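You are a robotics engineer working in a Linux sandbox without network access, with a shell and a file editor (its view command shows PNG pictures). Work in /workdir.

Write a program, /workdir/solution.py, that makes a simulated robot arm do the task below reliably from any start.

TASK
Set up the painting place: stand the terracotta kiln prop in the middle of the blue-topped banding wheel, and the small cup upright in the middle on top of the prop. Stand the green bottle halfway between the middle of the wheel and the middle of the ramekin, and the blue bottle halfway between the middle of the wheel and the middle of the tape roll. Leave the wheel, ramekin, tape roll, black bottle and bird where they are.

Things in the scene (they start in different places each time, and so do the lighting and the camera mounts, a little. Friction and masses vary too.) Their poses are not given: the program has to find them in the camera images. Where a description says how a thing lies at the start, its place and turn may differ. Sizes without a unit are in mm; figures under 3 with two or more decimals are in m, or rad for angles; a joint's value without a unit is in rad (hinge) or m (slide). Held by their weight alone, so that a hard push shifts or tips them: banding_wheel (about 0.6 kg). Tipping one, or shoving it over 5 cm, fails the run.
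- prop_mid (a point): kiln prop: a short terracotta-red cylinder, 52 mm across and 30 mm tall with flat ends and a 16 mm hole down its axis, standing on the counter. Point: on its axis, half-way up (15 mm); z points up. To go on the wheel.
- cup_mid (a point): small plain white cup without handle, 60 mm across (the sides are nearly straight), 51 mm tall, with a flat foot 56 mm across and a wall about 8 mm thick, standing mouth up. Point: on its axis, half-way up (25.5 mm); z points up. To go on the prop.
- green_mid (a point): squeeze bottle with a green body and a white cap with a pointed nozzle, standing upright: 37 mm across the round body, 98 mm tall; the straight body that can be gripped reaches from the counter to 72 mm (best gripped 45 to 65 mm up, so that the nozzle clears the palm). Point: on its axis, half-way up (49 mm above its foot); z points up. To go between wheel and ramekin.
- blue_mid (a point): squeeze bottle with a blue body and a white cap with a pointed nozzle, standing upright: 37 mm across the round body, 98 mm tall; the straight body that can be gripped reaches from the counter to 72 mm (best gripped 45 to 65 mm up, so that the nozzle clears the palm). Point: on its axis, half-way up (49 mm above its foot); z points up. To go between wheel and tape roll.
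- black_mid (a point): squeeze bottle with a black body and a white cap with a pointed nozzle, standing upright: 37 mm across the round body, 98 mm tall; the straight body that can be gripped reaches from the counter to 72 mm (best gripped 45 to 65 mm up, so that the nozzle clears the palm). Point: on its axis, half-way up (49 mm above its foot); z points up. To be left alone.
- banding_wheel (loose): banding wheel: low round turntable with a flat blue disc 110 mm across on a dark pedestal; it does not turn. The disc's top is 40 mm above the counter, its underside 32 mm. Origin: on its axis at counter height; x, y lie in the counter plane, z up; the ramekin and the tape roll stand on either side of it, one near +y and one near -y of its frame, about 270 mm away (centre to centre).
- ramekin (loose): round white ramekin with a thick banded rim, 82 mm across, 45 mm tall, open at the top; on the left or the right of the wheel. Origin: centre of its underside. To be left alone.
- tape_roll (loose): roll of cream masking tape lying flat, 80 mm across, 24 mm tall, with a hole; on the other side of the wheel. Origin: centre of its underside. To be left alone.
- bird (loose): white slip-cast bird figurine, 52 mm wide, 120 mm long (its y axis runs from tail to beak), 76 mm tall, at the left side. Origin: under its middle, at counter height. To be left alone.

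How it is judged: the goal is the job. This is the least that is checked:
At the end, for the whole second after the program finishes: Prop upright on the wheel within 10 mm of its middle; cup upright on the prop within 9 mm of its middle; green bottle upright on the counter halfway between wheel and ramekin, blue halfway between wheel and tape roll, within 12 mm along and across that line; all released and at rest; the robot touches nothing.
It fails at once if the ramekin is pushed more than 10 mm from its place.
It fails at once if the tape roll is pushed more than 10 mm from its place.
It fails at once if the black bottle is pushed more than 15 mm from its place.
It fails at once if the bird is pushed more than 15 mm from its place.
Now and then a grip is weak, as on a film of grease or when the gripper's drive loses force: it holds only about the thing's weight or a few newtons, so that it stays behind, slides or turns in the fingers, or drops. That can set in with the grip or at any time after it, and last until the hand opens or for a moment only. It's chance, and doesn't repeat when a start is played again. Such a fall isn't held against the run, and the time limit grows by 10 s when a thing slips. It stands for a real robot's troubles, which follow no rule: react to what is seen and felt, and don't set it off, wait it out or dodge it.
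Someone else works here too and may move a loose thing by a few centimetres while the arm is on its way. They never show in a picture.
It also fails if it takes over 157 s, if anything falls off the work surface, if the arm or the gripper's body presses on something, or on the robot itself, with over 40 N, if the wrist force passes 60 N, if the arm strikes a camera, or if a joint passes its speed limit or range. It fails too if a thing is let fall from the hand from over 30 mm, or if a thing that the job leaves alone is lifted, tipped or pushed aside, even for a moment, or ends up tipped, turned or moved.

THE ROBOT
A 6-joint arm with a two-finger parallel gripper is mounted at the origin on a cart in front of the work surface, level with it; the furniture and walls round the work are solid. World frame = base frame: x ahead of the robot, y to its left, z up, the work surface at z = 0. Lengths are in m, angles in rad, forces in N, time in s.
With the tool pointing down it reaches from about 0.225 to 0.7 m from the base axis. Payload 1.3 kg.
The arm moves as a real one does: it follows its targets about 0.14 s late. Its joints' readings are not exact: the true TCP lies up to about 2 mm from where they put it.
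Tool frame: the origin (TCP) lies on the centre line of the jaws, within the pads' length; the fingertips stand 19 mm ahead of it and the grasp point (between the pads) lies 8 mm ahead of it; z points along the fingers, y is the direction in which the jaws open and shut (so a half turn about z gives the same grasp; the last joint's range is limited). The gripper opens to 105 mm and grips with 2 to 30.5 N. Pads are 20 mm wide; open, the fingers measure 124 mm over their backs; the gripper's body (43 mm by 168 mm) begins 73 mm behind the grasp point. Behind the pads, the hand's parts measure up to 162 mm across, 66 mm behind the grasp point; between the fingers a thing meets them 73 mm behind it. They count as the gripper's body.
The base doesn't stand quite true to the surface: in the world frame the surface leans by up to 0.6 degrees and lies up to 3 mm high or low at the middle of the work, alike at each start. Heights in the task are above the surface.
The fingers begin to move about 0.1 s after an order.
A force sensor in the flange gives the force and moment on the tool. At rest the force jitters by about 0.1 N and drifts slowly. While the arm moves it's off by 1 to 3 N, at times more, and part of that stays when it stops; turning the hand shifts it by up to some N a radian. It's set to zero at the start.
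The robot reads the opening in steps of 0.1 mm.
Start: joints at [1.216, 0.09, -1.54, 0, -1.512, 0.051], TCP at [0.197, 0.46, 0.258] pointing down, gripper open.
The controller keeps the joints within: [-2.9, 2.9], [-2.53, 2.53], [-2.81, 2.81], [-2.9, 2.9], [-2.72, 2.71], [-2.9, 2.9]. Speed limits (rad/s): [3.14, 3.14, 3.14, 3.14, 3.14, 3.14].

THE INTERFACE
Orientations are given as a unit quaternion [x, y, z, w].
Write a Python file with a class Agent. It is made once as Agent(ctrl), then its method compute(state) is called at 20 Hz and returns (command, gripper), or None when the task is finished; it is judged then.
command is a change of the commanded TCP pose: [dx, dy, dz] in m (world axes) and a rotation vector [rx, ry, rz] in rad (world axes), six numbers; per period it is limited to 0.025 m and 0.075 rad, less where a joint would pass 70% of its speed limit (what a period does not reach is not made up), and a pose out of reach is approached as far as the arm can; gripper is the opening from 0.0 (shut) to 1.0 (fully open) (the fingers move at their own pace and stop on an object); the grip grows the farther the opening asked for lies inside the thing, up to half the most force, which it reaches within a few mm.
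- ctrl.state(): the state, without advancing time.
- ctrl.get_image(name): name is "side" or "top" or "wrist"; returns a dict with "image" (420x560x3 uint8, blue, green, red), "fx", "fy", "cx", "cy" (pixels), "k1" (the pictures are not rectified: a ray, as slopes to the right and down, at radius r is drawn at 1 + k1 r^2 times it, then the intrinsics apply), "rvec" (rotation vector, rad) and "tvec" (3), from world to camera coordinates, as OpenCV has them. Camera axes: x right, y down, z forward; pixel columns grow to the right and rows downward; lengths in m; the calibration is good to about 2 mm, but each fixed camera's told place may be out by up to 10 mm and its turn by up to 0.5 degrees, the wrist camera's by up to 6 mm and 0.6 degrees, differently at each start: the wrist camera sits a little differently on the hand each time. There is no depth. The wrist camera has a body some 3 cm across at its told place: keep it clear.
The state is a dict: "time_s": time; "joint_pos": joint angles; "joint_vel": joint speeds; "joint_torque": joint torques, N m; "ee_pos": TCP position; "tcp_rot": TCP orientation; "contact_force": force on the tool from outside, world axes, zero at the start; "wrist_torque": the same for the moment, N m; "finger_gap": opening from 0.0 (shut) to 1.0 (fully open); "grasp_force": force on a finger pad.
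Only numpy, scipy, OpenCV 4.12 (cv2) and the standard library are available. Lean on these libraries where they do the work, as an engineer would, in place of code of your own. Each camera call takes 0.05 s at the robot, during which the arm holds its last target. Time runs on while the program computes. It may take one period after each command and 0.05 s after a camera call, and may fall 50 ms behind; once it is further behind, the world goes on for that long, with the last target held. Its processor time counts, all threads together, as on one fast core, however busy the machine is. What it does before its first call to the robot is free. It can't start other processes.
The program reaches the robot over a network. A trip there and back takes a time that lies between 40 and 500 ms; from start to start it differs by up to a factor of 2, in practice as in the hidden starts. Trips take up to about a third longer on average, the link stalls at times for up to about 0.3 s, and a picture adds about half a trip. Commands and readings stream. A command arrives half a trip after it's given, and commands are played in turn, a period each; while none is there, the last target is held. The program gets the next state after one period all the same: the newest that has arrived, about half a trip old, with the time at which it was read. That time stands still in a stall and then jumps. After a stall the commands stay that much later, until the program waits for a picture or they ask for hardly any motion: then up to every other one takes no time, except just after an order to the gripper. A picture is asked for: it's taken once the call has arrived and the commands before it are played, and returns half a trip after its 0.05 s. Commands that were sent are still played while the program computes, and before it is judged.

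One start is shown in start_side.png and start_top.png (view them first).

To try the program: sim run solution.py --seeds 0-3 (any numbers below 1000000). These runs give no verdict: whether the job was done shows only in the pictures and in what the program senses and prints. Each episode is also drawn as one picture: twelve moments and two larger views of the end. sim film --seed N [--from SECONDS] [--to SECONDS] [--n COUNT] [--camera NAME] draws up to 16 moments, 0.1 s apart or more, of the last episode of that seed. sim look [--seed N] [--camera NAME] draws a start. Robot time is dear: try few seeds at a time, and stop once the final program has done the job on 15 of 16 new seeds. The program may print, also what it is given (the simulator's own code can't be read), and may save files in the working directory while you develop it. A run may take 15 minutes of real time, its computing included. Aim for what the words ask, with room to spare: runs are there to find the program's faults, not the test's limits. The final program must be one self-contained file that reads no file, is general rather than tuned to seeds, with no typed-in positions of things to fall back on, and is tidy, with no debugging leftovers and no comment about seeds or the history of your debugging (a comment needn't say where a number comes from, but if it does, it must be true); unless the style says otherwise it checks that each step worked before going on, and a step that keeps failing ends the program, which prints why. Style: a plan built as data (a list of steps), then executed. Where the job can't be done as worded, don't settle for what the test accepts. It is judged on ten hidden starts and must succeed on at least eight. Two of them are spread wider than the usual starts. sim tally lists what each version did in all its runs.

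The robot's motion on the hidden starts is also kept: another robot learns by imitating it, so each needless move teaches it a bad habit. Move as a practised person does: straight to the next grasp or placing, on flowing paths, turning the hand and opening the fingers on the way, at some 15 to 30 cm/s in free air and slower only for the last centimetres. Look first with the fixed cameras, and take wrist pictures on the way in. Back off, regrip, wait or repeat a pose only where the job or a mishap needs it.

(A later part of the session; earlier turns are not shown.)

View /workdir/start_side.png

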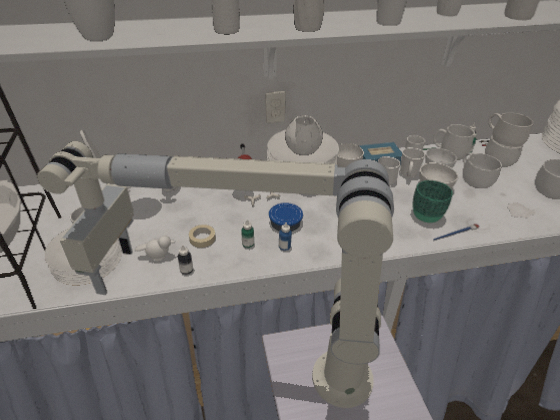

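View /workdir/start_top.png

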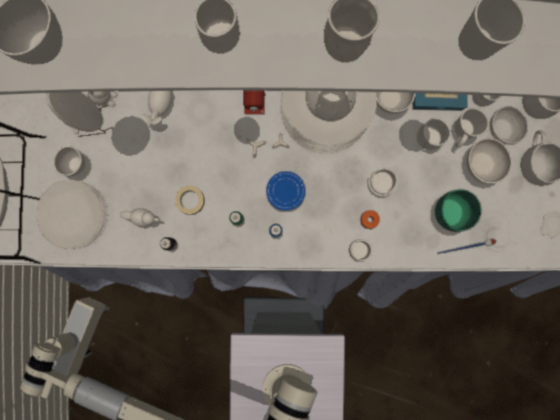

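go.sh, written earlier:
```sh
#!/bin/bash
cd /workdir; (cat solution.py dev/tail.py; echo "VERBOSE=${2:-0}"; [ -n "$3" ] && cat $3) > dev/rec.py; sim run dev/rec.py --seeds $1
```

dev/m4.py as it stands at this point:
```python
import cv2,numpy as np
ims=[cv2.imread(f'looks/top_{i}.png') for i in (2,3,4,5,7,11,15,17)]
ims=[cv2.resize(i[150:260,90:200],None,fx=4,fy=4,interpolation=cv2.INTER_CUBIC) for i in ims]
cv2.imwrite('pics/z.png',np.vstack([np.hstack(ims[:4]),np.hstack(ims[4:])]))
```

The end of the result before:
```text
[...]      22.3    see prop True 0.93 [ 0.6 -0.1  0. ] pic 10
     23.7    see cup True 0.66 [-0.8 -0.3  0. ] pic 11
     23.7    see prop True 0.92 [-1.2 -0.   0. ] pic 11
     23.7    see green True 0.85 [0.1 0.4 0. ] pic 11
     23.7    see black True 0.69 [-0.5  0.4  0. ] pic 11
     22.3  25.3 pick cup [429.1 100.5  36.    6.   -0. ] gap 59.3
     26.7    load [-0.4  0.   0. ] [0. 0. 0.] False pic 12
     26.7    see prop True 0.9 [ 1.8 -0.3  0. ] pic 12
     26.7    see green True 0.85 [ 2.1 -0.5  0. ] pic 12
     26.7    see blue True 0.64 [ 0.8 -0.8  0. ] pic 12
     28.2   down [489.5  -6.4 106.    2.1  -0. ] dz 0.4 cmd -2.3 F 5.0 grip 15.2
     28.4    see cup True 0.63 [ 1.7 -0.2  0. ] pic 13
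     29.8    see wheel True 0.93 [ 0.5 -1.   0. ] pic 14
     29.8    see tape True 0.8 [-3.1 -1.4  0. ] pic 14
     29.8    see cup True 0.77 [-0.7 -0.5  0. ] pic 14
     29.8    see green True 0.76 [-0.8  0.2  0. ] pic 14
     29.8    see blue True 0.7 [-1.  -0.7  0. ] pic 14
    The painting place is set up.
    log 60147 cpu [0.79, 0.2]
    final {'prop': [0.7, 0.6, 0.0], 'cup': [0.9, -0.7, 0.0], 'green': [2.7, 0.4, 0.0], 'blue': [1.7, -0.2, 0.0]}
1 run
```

```bash
cd /workdir && ls -t pics | head -5; for s in 118 124 135; do dev/go.sh $s-$s 0 | grep -v drawn; done
```

```text
film_49_32.png
film_48_102.png
film_47_130.png
m1.png
m0.png
seed 118: ran (32.21 s, 0.47 s of it while the program computed)
  peaks (forces smoothed over 0.04 s; joint_speed as a share of its limit): {'wrist_N': 4.15, 'joint_speed': 0.3}; upsets: ['kiln_prop was moved 15 mm at 1.7 s']
  printed:
      6.0    see wheel True 0.86 [ 7.4 -3.2  0. ] pic 3
     17.4    see cup True 0.72 [ 0.1 -5.8  0. ] pic 8
    The painting place is set up.
    log 18653 cpu [0.49]
    final {'prop': [1.8, 0.7, 0.0], 'cup': [1.1, -1.3, 0.0], 'green': [-1.1, -0.6, 0.0], 'blue': [1.3, -1.7, 0.0]}
1 run
seed 124: ran (34.28 s, 0.57 s of it while the program computed)
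  peaks (forces smoothed over 0.04 s; joint_speed as a share of its limit): {'wrist_N': 8.33, 'joint_speed': 0.25}
  printed:
      2.9    see ramekin True 0.77 [1.6 7.1 0. ] pic 2
    The painting place is set up.
    log 37939 cpu [0.67]
    final {'prop': [1.1, 0.8, 0.0], 'cup': [2.7, -1.7, 0.0], 'green': [2.1, -0.7, 0.0], 'blue': [0.3, -2.0, 0.0]}
1 run
seed 135: ran (33.84 s, 0.39 s of it while the program computed)
  peaks (forces smoothed over 0.04 s; joint_speed as a share of its limit): {'wrist_N': 8.06, 'joint_speed': 0.35}
  printed:
    The painting place is set up.
    log 54235 cpu [0.58]
    final {'prop': [1.6, -0.1, 0.0], 'cup': [1.9, -0.5, 0.0], 'green': [2.3, -0.1, 0.0], 'blue': [0.4, -1.3, 0.0]}
1 run
```

View /workdir/pics/film_47_130.png

```bash
cd /workdir && sim tally | tail -3
```

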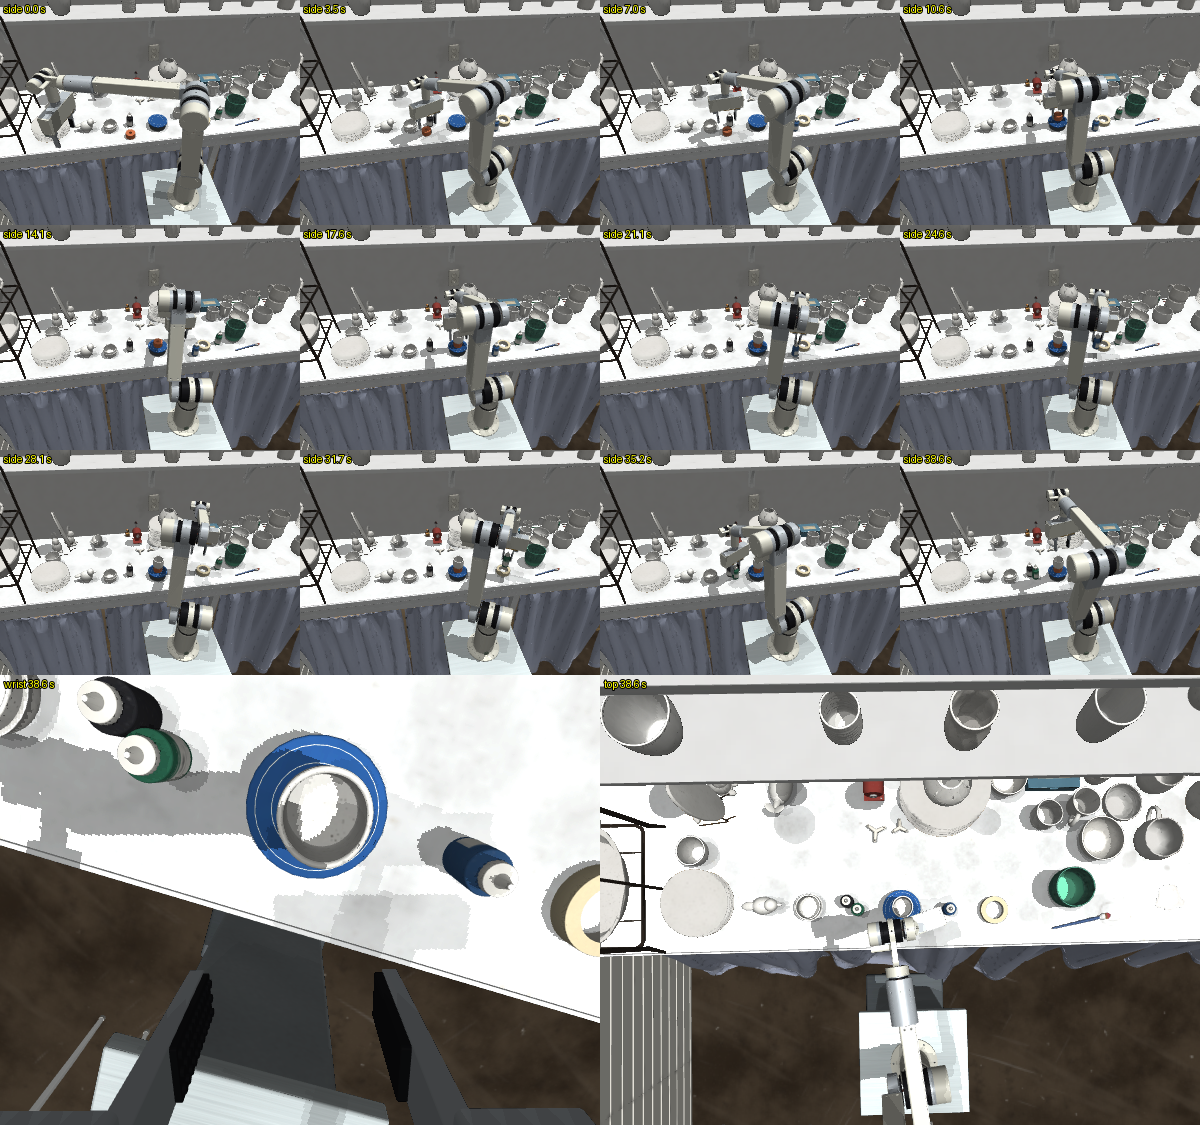

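```text
version 12, dev/rec.py: 3 runs, on seeds 32,102,130; peak wrist force 8 N, highest fall 0 mm, largest shift of a thing to be left alone 0 mm
version 13, dev/rec.py: 3 runs, on seeds 118,124,135; peak wrist force 8 N, highest fall 0 mm, largest shift of a thing to be left alone 0 mm
The program as it stands hasn't run.
```

```bash
cd /workdir && cat dev/i1.py; dev/go.sh 4-5 0 dev/i1.py | grep -v drawn
```

```text
_B=Agent
class Agent(_B):
    done=False; n=0; k=0
    def compute(s,st):
        o=super().compute(st)
        if o is None: return o
        if s.held is not None and s.held.name in WHO and not s.done:
            s.k+=1
            if s.k>=DELAY:
                s.n+=1
                if s.n==1: print(s.t(),'INJECT',s.held.name)
                s.done=s.n>=7
                return o[0],(s.held_gap+.0025)/.105
        return o
WHO=('green','blue');DELAY=17
seed 4: ran (41.69 s, 1.17 s of it while the program computed)
  peaks (forces smoothed over 0.04 s; joint_speed as a share of its limit): {'wrist_N': 6.17, 'joint_speed': 0.27}
  printed:
      5.0 INJECT blue
      6.0   7.0    found blue [438.  271.2  18.5] [-91.  -41.5   0. ] pic 3
    place blue: it slipped from the fingers
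      7.0  11.0 pick blue [394.9 252.5  25.4  24.4 -30. ] gap 36.2
     16.1   down [557.6 104.6  45.5 -63.2  60. ] dz -1.8 cmd -3.6 F 2.0 grip 15.2
     16.3  18.8    found blue [555.7 110.8   0. ] [  0.   0. 100.] pic 7
     27.7    see ramekin True 0.73 [ 0.3 -7.2  0. ] pic 11
     37.0    load [ 2.4 -0.   4.1] [-4.   0.   0.1] False pic 15
     38.4   down [533.3 -21.6 110.1  -2.9   2.3] dz 1.5 cmd -2.2 F 1.6 grip 15.3
    The painting place is set up.
    log 48861 cpu [0.67, 0.81, 0.5, 0.22]
    final {'prop': [1.6, 0.5, 0.0], 'cup': [0.3, -1.7, 0.0], 'green': [0.6, 0.6, 0.0], 'blue': [0.4, -0.8, 0.0]}
seed 5: ran (49.18 s, 1.02 s of it while the program computed)
  peaks (forces smoothed over 0.04 s; joint_speed as a share of its limit): {'wrist_N': 8.66, 'joint_speed': 0.36}
  printed:
      6.2    see cup True 0.69 [  0.5 -10.6   0. ] pic 3
     18.4 INJECT green
     19.3  20.1    found green [ 446.7 -116.1   18.5] [ 60.9 -79.3   0. ] pic 9
    place green: it slipped from the fingers
     23.0    see green True 0.7 [19.7 14.1  0. ] pic 10
     20.1  24.8 pick green [ 495.3 -139.8   24.2  -52.7   45. ] gap 36.2
     29.8   down [509.1 132.6  47.3 -37.8 -45. ] dz 2.9 cmd 2.9 F 8.3 grip 15.3
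     32.3    see ramekin True 0.72 [-1.2  5.   0. ] pic 13
    inspect all: the green is not on its spot
    The painting place is set up.
    log 21147 cpu [0.68, 1.11, 0.25, 0.21]
    final {'prop': [1.4, 0.7, 0.0], 'cup': [1.8, -1.0, 0.0], 'green': [1.3, -1.4, 0.0], 'blue': [0.2, -0.4, 0.0]}
2 run
```

```bash
cd /workdir && sim run solution.py --seeds 5000-5007 2>&1 | tee dev/final_a.txt
```

```text
seed 5000: ran (33.21 s, 0.22 s of it while the program computed)
  peaks (forces smoothed over 0.04 s; joint_speed as a share of its limit): {'wrist_N': 6.88, 'joint_speed': 0.29}; upsets: ['kiln_prop was moved 32 mm at 2.6 s']
  printed:
    The painting place is set up.
seed 5001: ran (35.37 s, 0.38 s of it while the program computed)
  peaks (forces smoothed over 0.04 s; joint_speed as a share of its limit): {'wrist_N': 5.86, 'joint_speed': 0.31}
  printed:
    place blue: it slipped from the fingers
    The painting place is set up.
seed 5002: ran (31.33 s, 0.38 s of it while the program computed)
  peaks (forces smoothed over 0.04 s; joint_speed as a share of its limit): {'wrist_N': 9.61, 'joint_speed': 0.24}; upsets: ['kiln_prop was moved 31 mm at 1.7 s']
  printed:
    The painting place is set up.
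seed 5003: ran (31.28 s, 0.71 s of it while the program computed)
  peaks (forces smoothed over 0.04 s; joint_speed as a share of its limit): {'wrist_N': 4.43, 'joint_speed': 0.31}; upsets: ['kiln_prop was moved 25 mm at 2.3 s']
  printed:
    The painting place is set up.
seed 5004: ran (40.67 s, 0.57 s of it while the program computed)
  peaks (forces smoothed over 0.04 s; joint_speed as a share of its limit): {'wrist_N': 8.04, 'joint_speed': 0.38}
  printed:
    place blue: it slipped from the fingers
    place blue: it slipped from the fingers
    The painting place is set up.
seed 5005: ran (35.1 s, 0.66 s of it while the program computed)
  peaks (forces smoothed over 0.04 s; joint_speed as a share of its limit): {'wrist_N': 5.23, 'joint_speed': 0.27}
  printed:
    place green: it slipped from the fingers
    The painting place is set up.
seed 5006: ran (31.92 s, 0.27 s of it while the program computed)
  peaks (forces smoothed over 0.04 s; joint_speed as a share of its limit): {'wrist_N': 5.3, 'joint_speed': 0.31}
  printed:
    The painting place is set up.
seed 5007: ran (33.8 s, 0.48 s of it while the program computed)
  peaks (forces smoothed over 0.04 s; joint_speed as a share of its limit): {'wrist_N': 12.87, 'joint_speed': 0.38}
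  printed:
    The painting place is set up.
seed 5000 drawn, picture: /workdir/pics/film_62_5000.png
seed 5001 drawn, picture: /workdir/pics/film_62_5001.png
seed 5002 drawn, picture: /workdir/pics/film_62_5002.png
seed 5003 drawn, picture: /workdir/pics/film_62_5003.png
seed 5004 drawn, picture: /workdir/pics/film_62_5004.png
seed 5005 drawn, picture: /workdir/pics/film_62_5005.png
seed 5006 drawn, picture: /workdir/pics/film_62_5006.png
seed 5007 drawn, picture: /workdir/pics/film_62_5007.png
8 run
```

```bash
cd /workdir && sim run solution.py --seeds 5008-5015 2>&1 | tee dev/final_b.txt | grep -v drawn; sim tally | tail -3
```

```text
seed 5008: ran (33.72 s, 0.4 s of it while the program computed)
  peaks (forces smoothed over 0.04 s; joint_speed as a share of its limit): {'wrist_N': 5.74, 'joint_speed': 0.23}
  printed:
    The painting place is set up.
seed 5009: ran (35.24 s, 0.88 s of it while the program computed)
  peaks (forces smoothed over 0.04 s; joint_speed as a share of its limit): {'wrist_N': 9.17, 'joint_speed': 0.39}; upsets: ['kiln_prop was moved 29 mm at 2.1 s']
  printed:
    The painting place is set up.
seed 5010: ran (30.58 s, 0.5 s of it while the program computed)
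  peaks (forces smoothed over 0.04 s; joint_speed as a share of its limit): {'wrist_N': 5.64, 'joint_speed': 0.3}; upsets: ['kiln_prop was moved 34 mm at 2.7 s']
  printed:
    The painting place is set up.
seed 5011: ran (31.14 s, 0.6 s of it while the program computed)
  peaks (forces smoothed over 0.04 s; joint_speed as a share of its limit): {'wrist_N': 5.16, 'joint_speed': 0.29}
  printed:
    The painting place is set up.
seed 5012: ran (29.87 s, 0.32 s of it while the program computed)
  peaks (forces smoothed over 0.04 s; joint_speed as a share of its limit): {'wrist_N': 5.62, 'joint_speed': 0.24}
  printed:
    The painting place is set up.
seed 5013: ran (30.31 s, 0.25 s of it while the program computed)
  peaks (forces smoothed over 0.04 s; joint_speed as a share of its limit): {'wrist_N': 4.84, 'joint_speed': 0.32}; upsets: ['kiln_prop was moved 25 mm at 2.4 s']
  printed:
    The painting place is set up.
seed 5014: ran (31.82 s, 0.67 s of it while the program computed)
  peaks (forces smoothed over 0.04 s; joint_speed as a share of its limit): {'wrist_N': 5.03, 'joint_speed': 0.37}
  printed:
    The painting place is set up.
seed 5015: ran (33.11 s, 0.52 s of it while the program computed)
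  peaks (forces smoothed over 0.04 s; joint_speed as a share of its limit): {'wrist_N': 7.14, 'joint_speed': 0.33}; upsets: ['kiln_prop was moved 31 mm at 2.7 s']
  printed:
    The painting place is set up.
8 run
version 13, dev/rec.py: 3 runs, on seeds 118,124,135; peak wrist force 8 N, highest fall 0 mm, largest shift of a thing to be left alone 0 mm
version 14, dev/rec.py: 2 runs, on seeds 4-5; peak wrist force 9 N, highest fall 93 mm, largest shift of a thing to be left alone 0 mm
version 15, solution.py as it stands: 16 runs, on seeds 5000-5015; peak wrist force 13 N, highest fall 0 mm, largest shift of a thing to be left alone 22 mm
```

```bash
cd /workdir && ls pics | grep _50; sim tally --help 2>&1 | head; python3 - <<'E'
import cv2,glob,numpy as np
fs=sorted(glob.glob('pics/film_*_50??.png'),key=lambda f:f[-8:])
rows=[]
for f in fs:
    im=cv2.imread(f); t=im[675:,600:][170:290,90:500]
    t=cv2.resize(t,None,fx=1.5,fy=1.5,interpolation=cv2.INTER_CUBIC); cv2.putText(t,f[-8:-4],(3,18),0,.6,(0,0,255),2); rows.append(t)
cv2.imwrite('pics/z.png',np.vstack([np.hstack(rows[i:i+2]) for i in range(0,16,2)]))
E
```

View /workdir/pics/film_62_5007.png

```text
film_50_118.png
film_62_5000.png
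film_62_5001.png
film_62_5002.png
film_62_5003.png
film_62_5004.png
film_62_5005.png
film_62_5006.png
film_62_5007.png
film_70_5008.png
film_70_5009.png
film_70_5010.png
film_70_5011.png
film_70_5012.png
film_70_5013.png
film_70_5014.png
film_70_5015.png
usage: sim tally [-h] [program]

positional arguments:
  program

options:
  -h, --help  show this help message and exit
```

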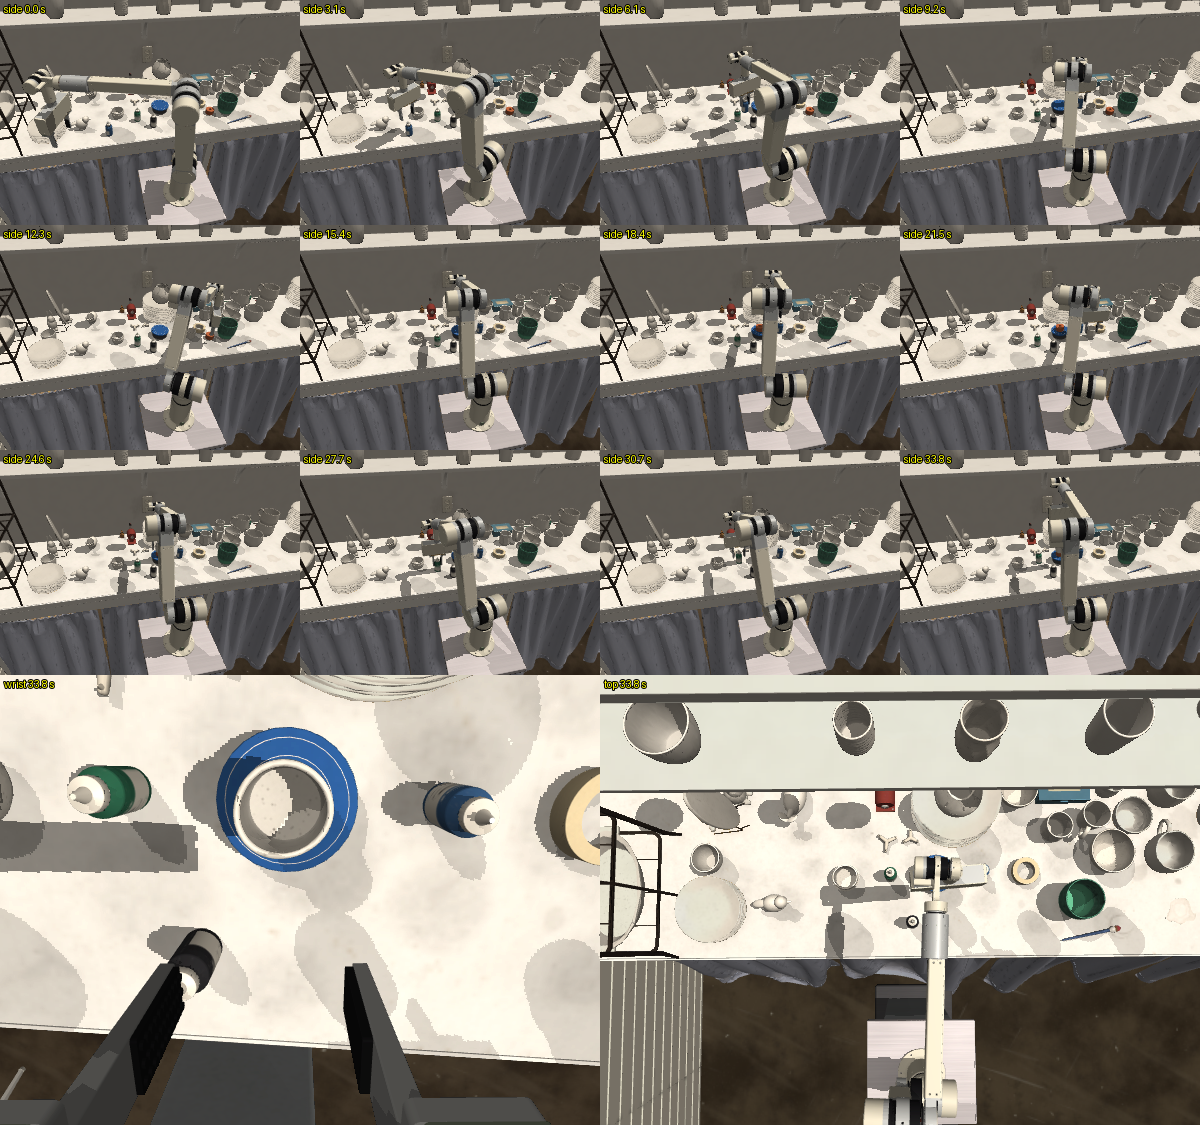

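```bash
cd /workdir && sim look --seed 5000 --camera top; sim film --help; sim film --seed 5000 --camera top --n 2 --from 0 --to 33
```

```text
picture: /workdir/pics/look_171.png
usage: sim film [-h] [--seed SEED] [--from START] [--to STOP] [--n N]
                [--camera CAMERA]

options:
  -h, --help       show this help message and exit
  --seed SEED
  --from START
  --to STOP
  --n N
  --camera CAMERA
picture: /workdir/pics/part_3_5000.png
```

```bash
cd /workdir && for s in $(seq 5000 5015); do f=$(sim look --seed $s --camera top | sed 's/picture: //'); cp $f dev/start_$s.png; done; python3 - <<'E'
import cv2,glob,numpy as np
fs=sorted(glob.glob('pics/film_*_50??.png'),key=lambda f:f[-8:])
rows=[]
for f in fs:
    e=cv2.imread(f)[675:,600:]; s=cv2.imread('dev/start_%s.png'%f[-8:-4]); print(s.shape,e.shape)
    s=cv2.resize(s,e.shape[1::-1],interpolation=cv2.INTER_AREA)
    g=lambda i:cv2.cvtColor(i,cv2.COLOR_BGR2GRAY)
    t=np.dstack([g(e),g(e),g(s)])[160:290,110:500]
    t=cv2.resize(t,None,fx=2,fy=2,interpolation=cv2.INTER_CUBIC); cv2.putText(t,f[-8:-4],(3,18),0,.6,(0,0,255),2); rows.append(t)
cv2.imwrite('pics/z.png',np.vstack([np.hstack(rows[i:i+2]) for i in range(0,8,2)]))
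cv2.imwrite('pics/z2.png',np.vstack([np.hstack(rows[i:i+2]) for i in range(8,16,2)]))
E
```

View /workdir/pics/z.png

View /workdir/pics/z2.png

```text
(420, 560, 3) (450, 600, 3)
(420, 560, 3) (450, 600, 3)
(420, 560, 3) (450, 600, 3)
(420, 560, 3) (450, 600, 3)
(420, 560, 3) (450, 600, 3)
(420, 560, 3) (450, 600, 3)
(420, 560, 3) (450, 600, 3)
(420, 560, 3) (450, 600, 3)
(420, 560, 3) (450, 600, 3)
(420, 560, 3) (450, 600, 3)
(420, 560, 3) (450, 600, 3)
(420, 560, 3) (450, 600, 3)
(420, 560, 3) (450, 600, 3)
(420, 560, 3) (450, 600, 3)
(420, 560, 3) (450, 600, 3)
(420, 560, 3) (450, 600, 3)
```

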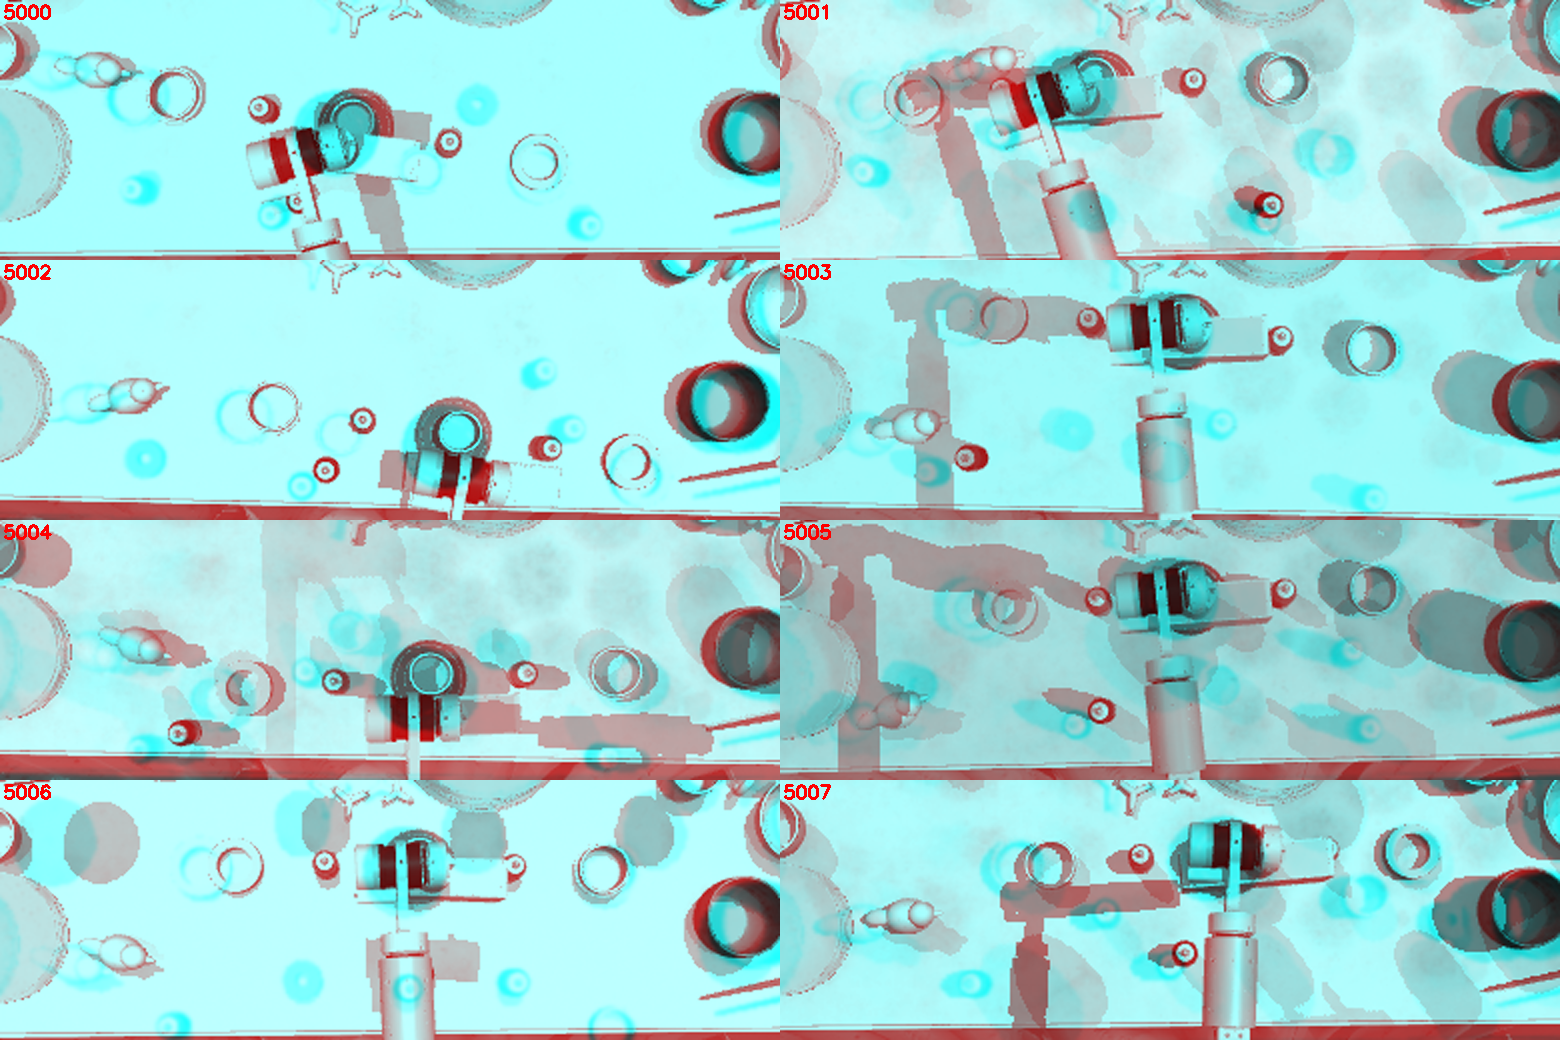

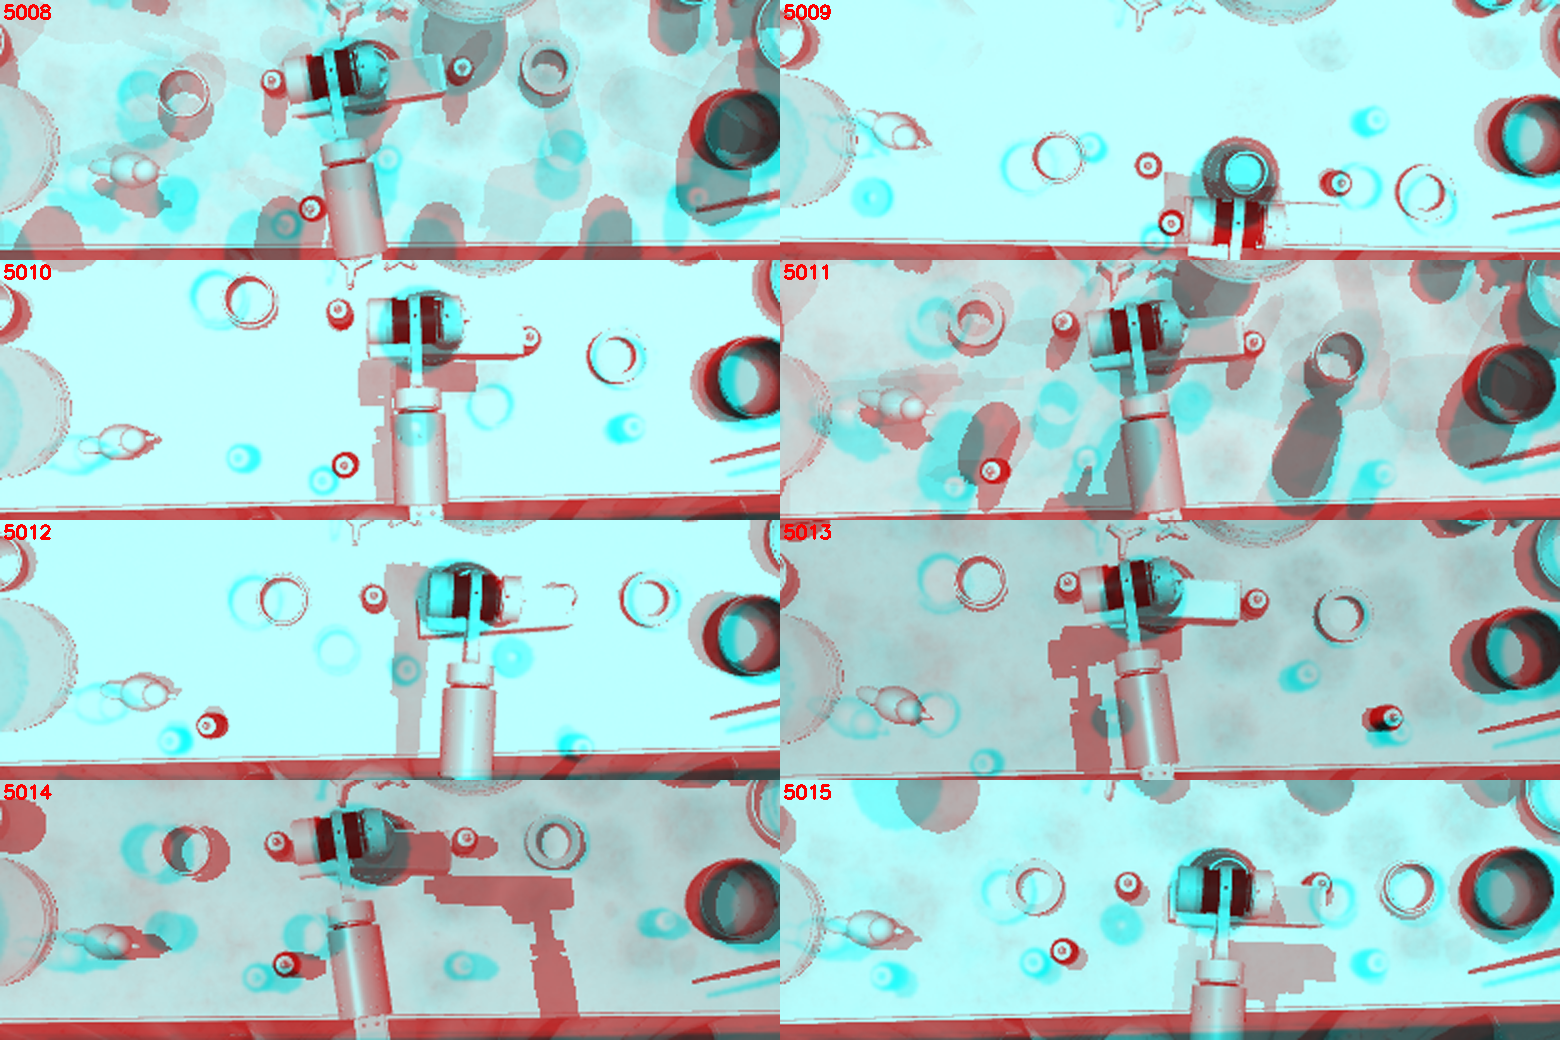

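```bash
cd /workdir && for s in $(seq 5000 5015); do T=$(grep -h "seed $s: ran" dev/final_?.txt | sed 's/.*ran (\([0-9.]*\) s.*/\1/'); f=$(sim film --seed $s --camera top --n 2 --from 0 --to $T | sed 's/picture: //'); cp $f dev/se_$s.png; done; python3 -c "
import cv2;print(cv2.imread('dev/se_5001.png').shape)"
```

View /workdir/dev/se_5001.png

```text
(450, 1200, 3)
```

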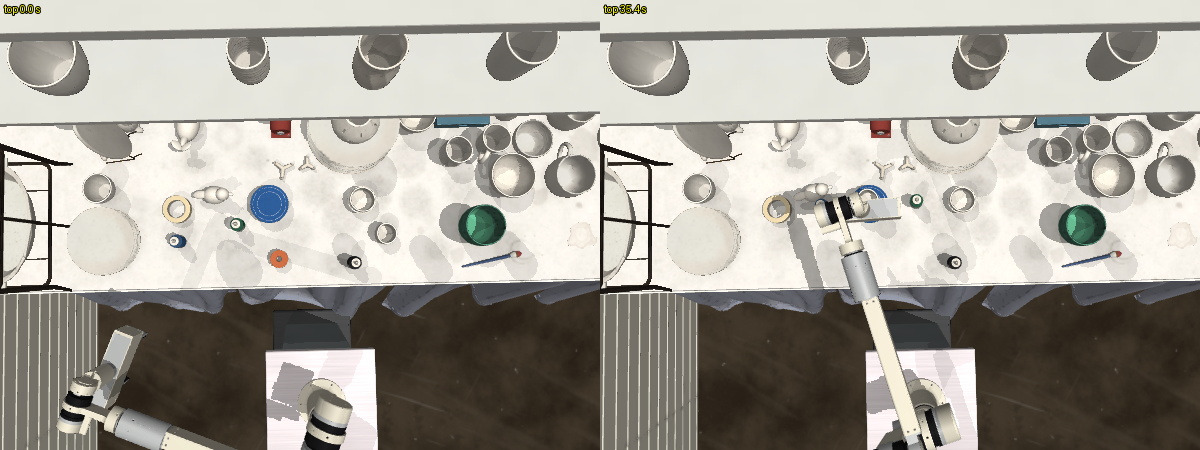

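```bash
cd /workdir && python3 - <<'E'
import cv2,glob,numpy as np
rows=[]
for k in range(5000,5016):
    im=cv2.imread('dev/se_%d.png'%k); s,e=im[:,:600],im[:,600:]
    g=lambda i:cv2.cvtColor(i,cv2.COLOR_BGR2GRAY)
    t=np.dstack([g(e),g(e),g(s)])[160:290,110:500]
    t=cv2.resize(t,None,fx=2,fy=2,interpolation=cv2.INTER_CUBIC); cv2.putText(t,str(k),(3,18),0,.6,(0,0,255),2); rows.append(t)
cv2.imwrite('pics/z.png',np.vstack([np.hstack(rows[i:i+2]) for i in range(0,8,2)]))
cv2.imwrite('pics/z2.png',np.vstack([np.hstack(rows[i:i+2]) for i in range(8,16,2)]))
E
sim film --seed 5001 --camera wrist --n 16 --from 0 --to 35
```

View /workdir/pics/z.png

View /workdir/pics/z2.png

```text
picture: /workdir/pics/part_20_5001.png
```

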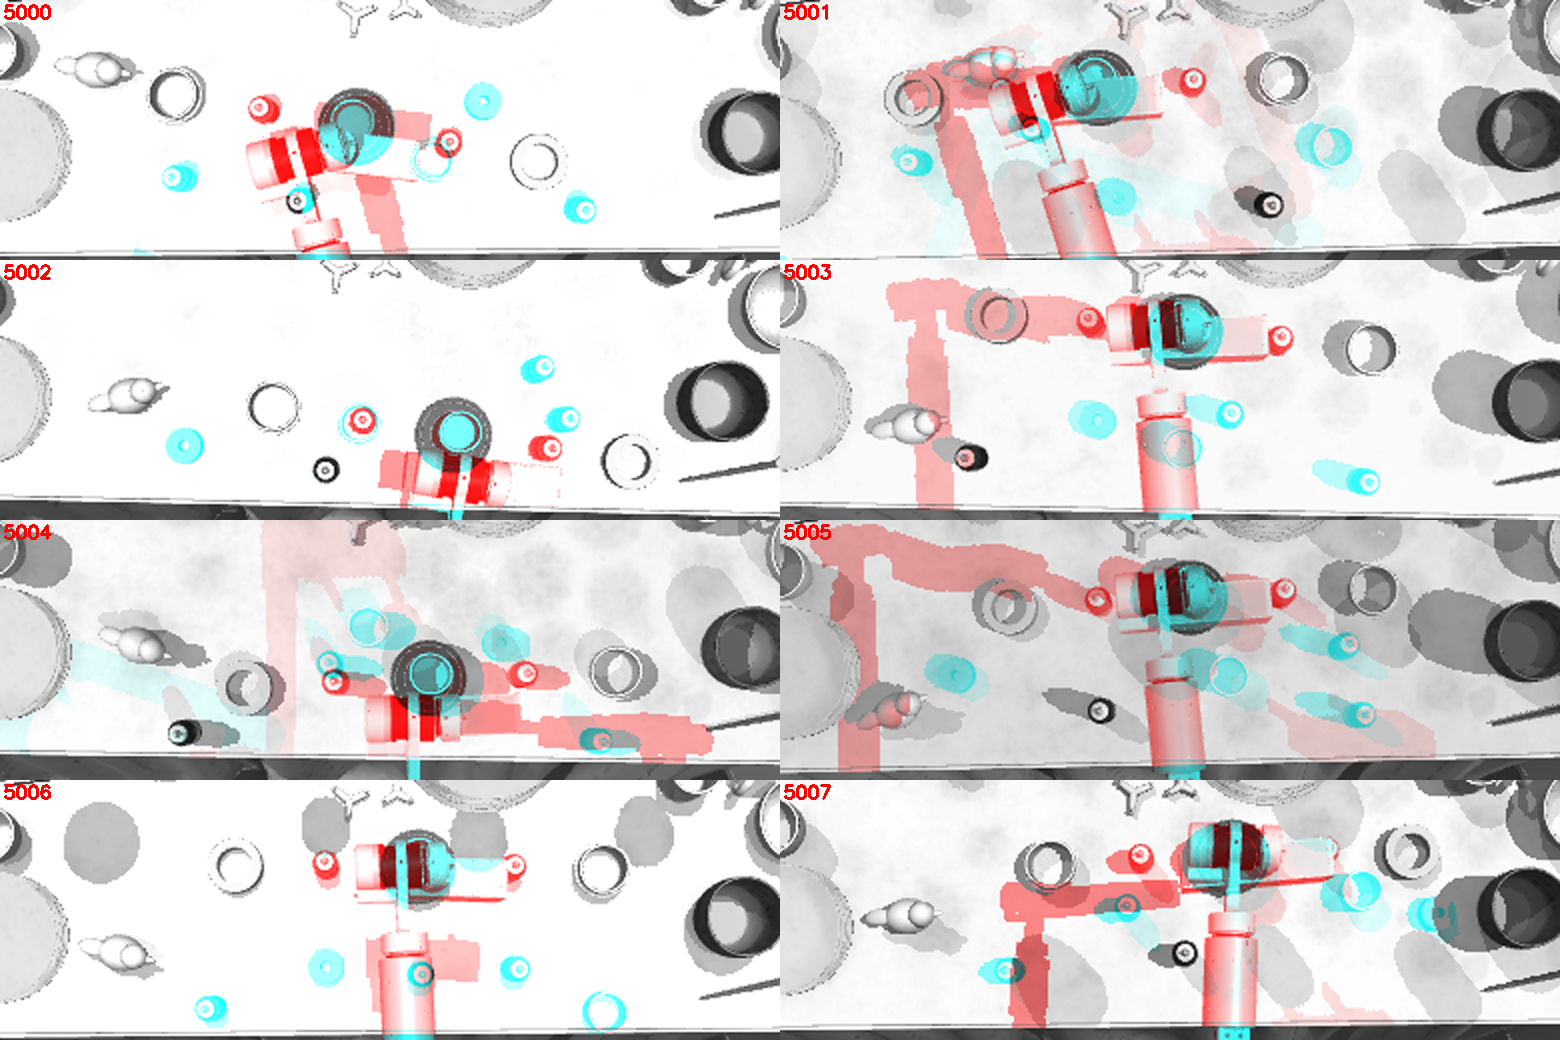

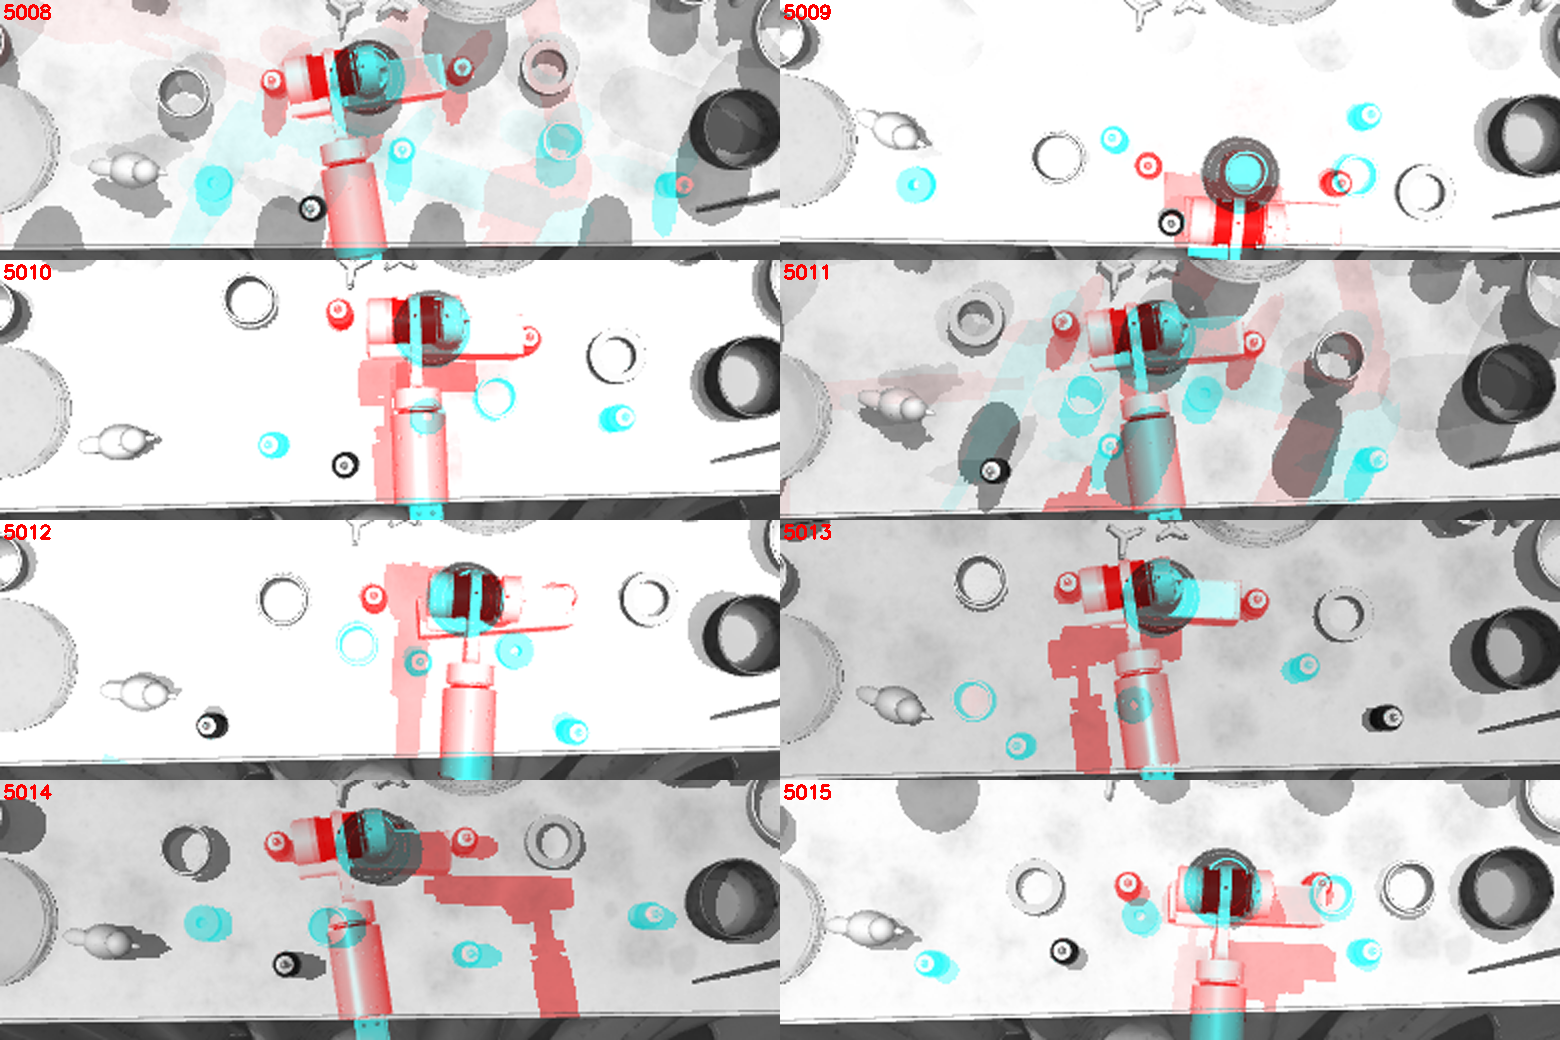

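View /workdir/pics/part_20_5001.png

```bash
cd /workdir && cat dev/mock.py | head -80; ls dev data | head -120
```

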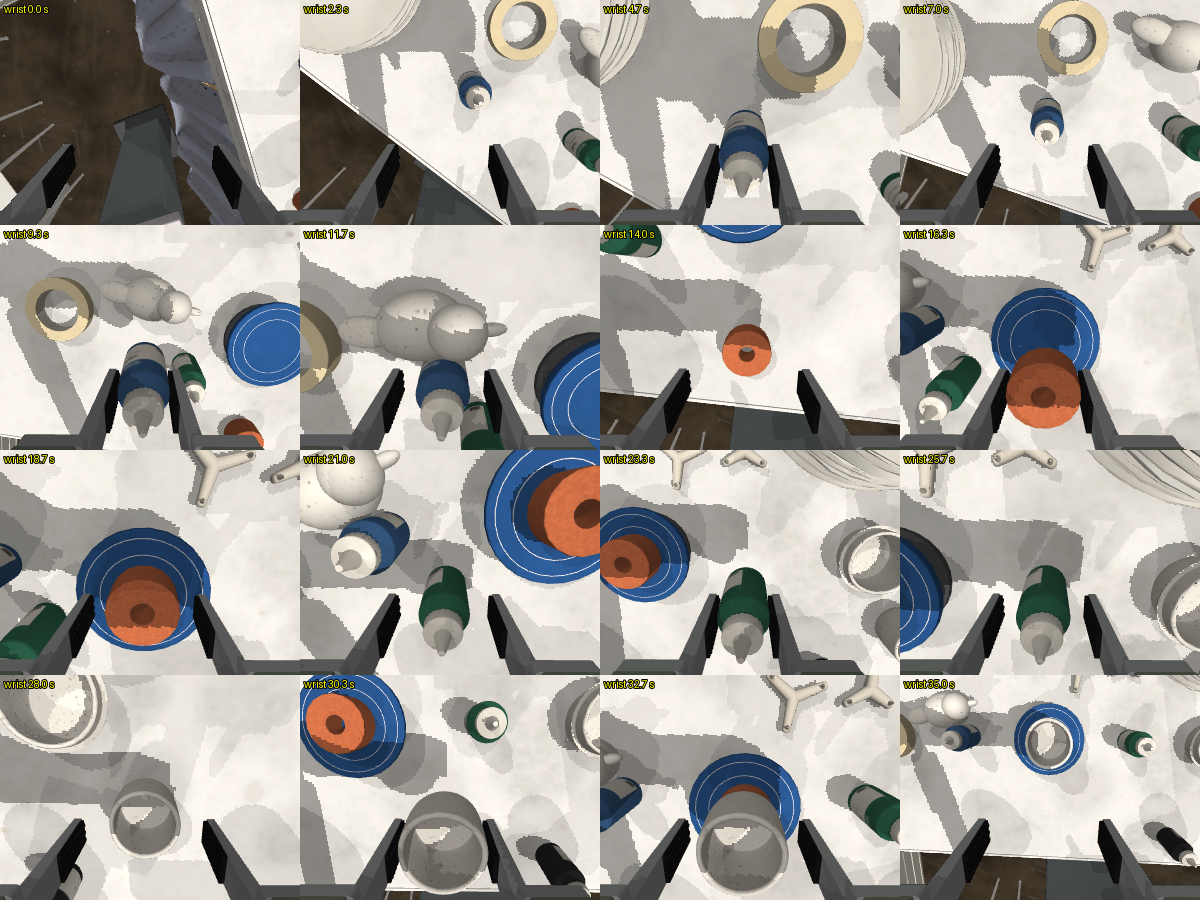

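```text
import sys,pickle,os,io,contextlib; sys.path.insert(0,'.')
import solution as S, numpy as np, cv2
from multiprocessing import Pool
np.set_printoptions(precision=3,suppress=True,linewidth=170)
base=pickle.load(open('data/p1_495.pkl','rb'))
class M(S.Agent):
    def look_round(s):
        v=S.Survey(dict(base['top'],image=cv2.imread(f'looks/top_{s.ctrl}.png'))); s.things,s.clutter=v.things,v.columns; s.start={n:t.foot.copy() for n,t in s.things.items()}
        for t in s.things.values(): t.seen_close=True
        s.dk=min(S.distance(s.things['black'].foot,s.halfway(S.JOB[n])) for n in('green','blue'))
    def wrist_view(s,o): return None
    def measure(s,*a,**k): return True
    def measure_neighbours(s,*a): pass
    def measure_load(s,v): pass
    def set_down(s,t): s.last=t[2]; r=yield from super().set_down(t); s.last=None; return r
    def pick(s,n,g): s.cur=n; s.order.append(n[0]+('*' if g.kind=='aside' else '')); yield from super().pick(n,g)
def run(i):
    a=M(i); a.order=[]; a.cur=None; a.last=None; st=dict(base['st']); worst=(9,); n=0; yaw=0; L=0; P=[]
    buf=io.StringIO()
    with contextlib.redirect_stdout(buf):
      while True:
        o=a.compute(st)
        if o is None: break
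        n+=1; yaw+=abs(o[0][5]); L+=np.linalg.norm(o[0][:3]); P.append(np.r_[a.arm.pose,np.linalg.norm(o[0][:3])*20,np.linalg.norm(o[0][3:])*20])
        gap=max(a.arm.opening,2*S.SHAPES[a.cur].radius) if a.arm.opening==0 else a.arm.opening
        st=dict(st,ee_pos=a.arm.pose[:3].copy(),finger_gap=gap/.105,grasp_force=15*(a.arm.opening==0),contact_force=np.array([0,0,2.*(a.held is not None and a.last is not None and a.arm.pose[2]<a.last)]))
        pts=S.hand_points(gap,True); cols=a.columns([a.cur]+(['wheel'] if a.cur=='prop' and S.distance(a.arm.pose,a.things['wheel'].foot)<.002 else [])); c=S.clearances(a.arm.pose,pts,cols)[0]
        if a.held:
            cols=a.columns([a.cur,'wheel','prop'] if a.cur in('cup','prop') else [a.cur]); c=min(c,S.clearances(a.arm.pose,S.solid_points(a.held.shape,a.held.foot,a.held.axis),cols)[0])
        if c<worst[0]: worst=(c,a.cur,bool(a.held),a.arm.pose.copy())
    P=np.array(P or [np.zeros(7)])
    return i,a.dk,worst,''.join(a.order),n/20,yaw,L,buf.getvalue().strip(),P.max(0),a.start
if __name__=='__main__':
    R=Pool(4).map(run,range(2,144))
    for r in R:
        if r[1]<.065 or r[2][0]<.012 or '*' in r[3] or 'set up' not in r[7] or r[5]>4: print(r[0],'black-spot %.3f'%r[1],np.round(r[2][0],4),r[2][1:],r[3],'T %.1f yaw %.1f L %.2f'%r[4:7],r[7][:60])
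    print('T',np.percentile([r[4] for r in R],[0,50,100]),'yaw',np.percentile([r[5] for r in R],[0,50,100]),np.max([r[8] for r in R],0))
    old=pickle.load(open('data/st.pkl','rb')) if os.path.exists('data/st.pkl') else None
    pickle.dump([r[9] for r in R],open('data/st.pkl','wb'))
data:
ba.pkl
p0_740.pkl
p1_495.pkl
r13983.pkl
r18653.pkl
r21147.pkl
r25298.pkl
r25625.pkl
r28614.pkl
r37939.pkl
r38482.pkl
r44604.pkl
r44979.pkl
r47023.pkl
r48861.pkl
r52290.pkl
r54235.pkl
r56185.pkl
r5956.pkl
r5990.pkl
r60147.pkl
r62595.pkl
r63751.pkl
r64005.pkl
r64794.pkl
r74481.pkl
r75591.pkl
r7631.pkl
r78364.pkl
r87723.pkl
r87751.pkl
s147.pkl
s861.pkl
st.pkl

dev:
ba.py
final_a.txt
final_b.txt
go.sh
i1.py
i2.py
i3.py
inj.py
kin.py
m.py
m2.py
m3.py
m4.py
mock.py
opt.py
probe.py
probe2.py
rec.py
se_5000.png
se_5001.png
se_5002.png
se_5003.png
se_5004.png
se_5005.png
se_5006.png
se_5007.png
se_5008.png
se_5009.png
se_5010.png
se_5011.png
se_5012.png
se_5013.png
se_5014.png
se_5015.png
show.py
start_5000.png
start_5001.png
start_5002.png
start_5003.png
start_5004.png
start_5005.png
start_5006.png
start_5007.png
start_5008.png
start_5009.png
start_5010.png
start_5011.png
start_5012.png
start_5013.png
start_5014.png
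start_5015.png
t_meas.py
t_seek.py
t_top.py
t_top2.py
tail.py
tr.py
v_before_tidy.py
vel.py
vis.py
vote.py
```

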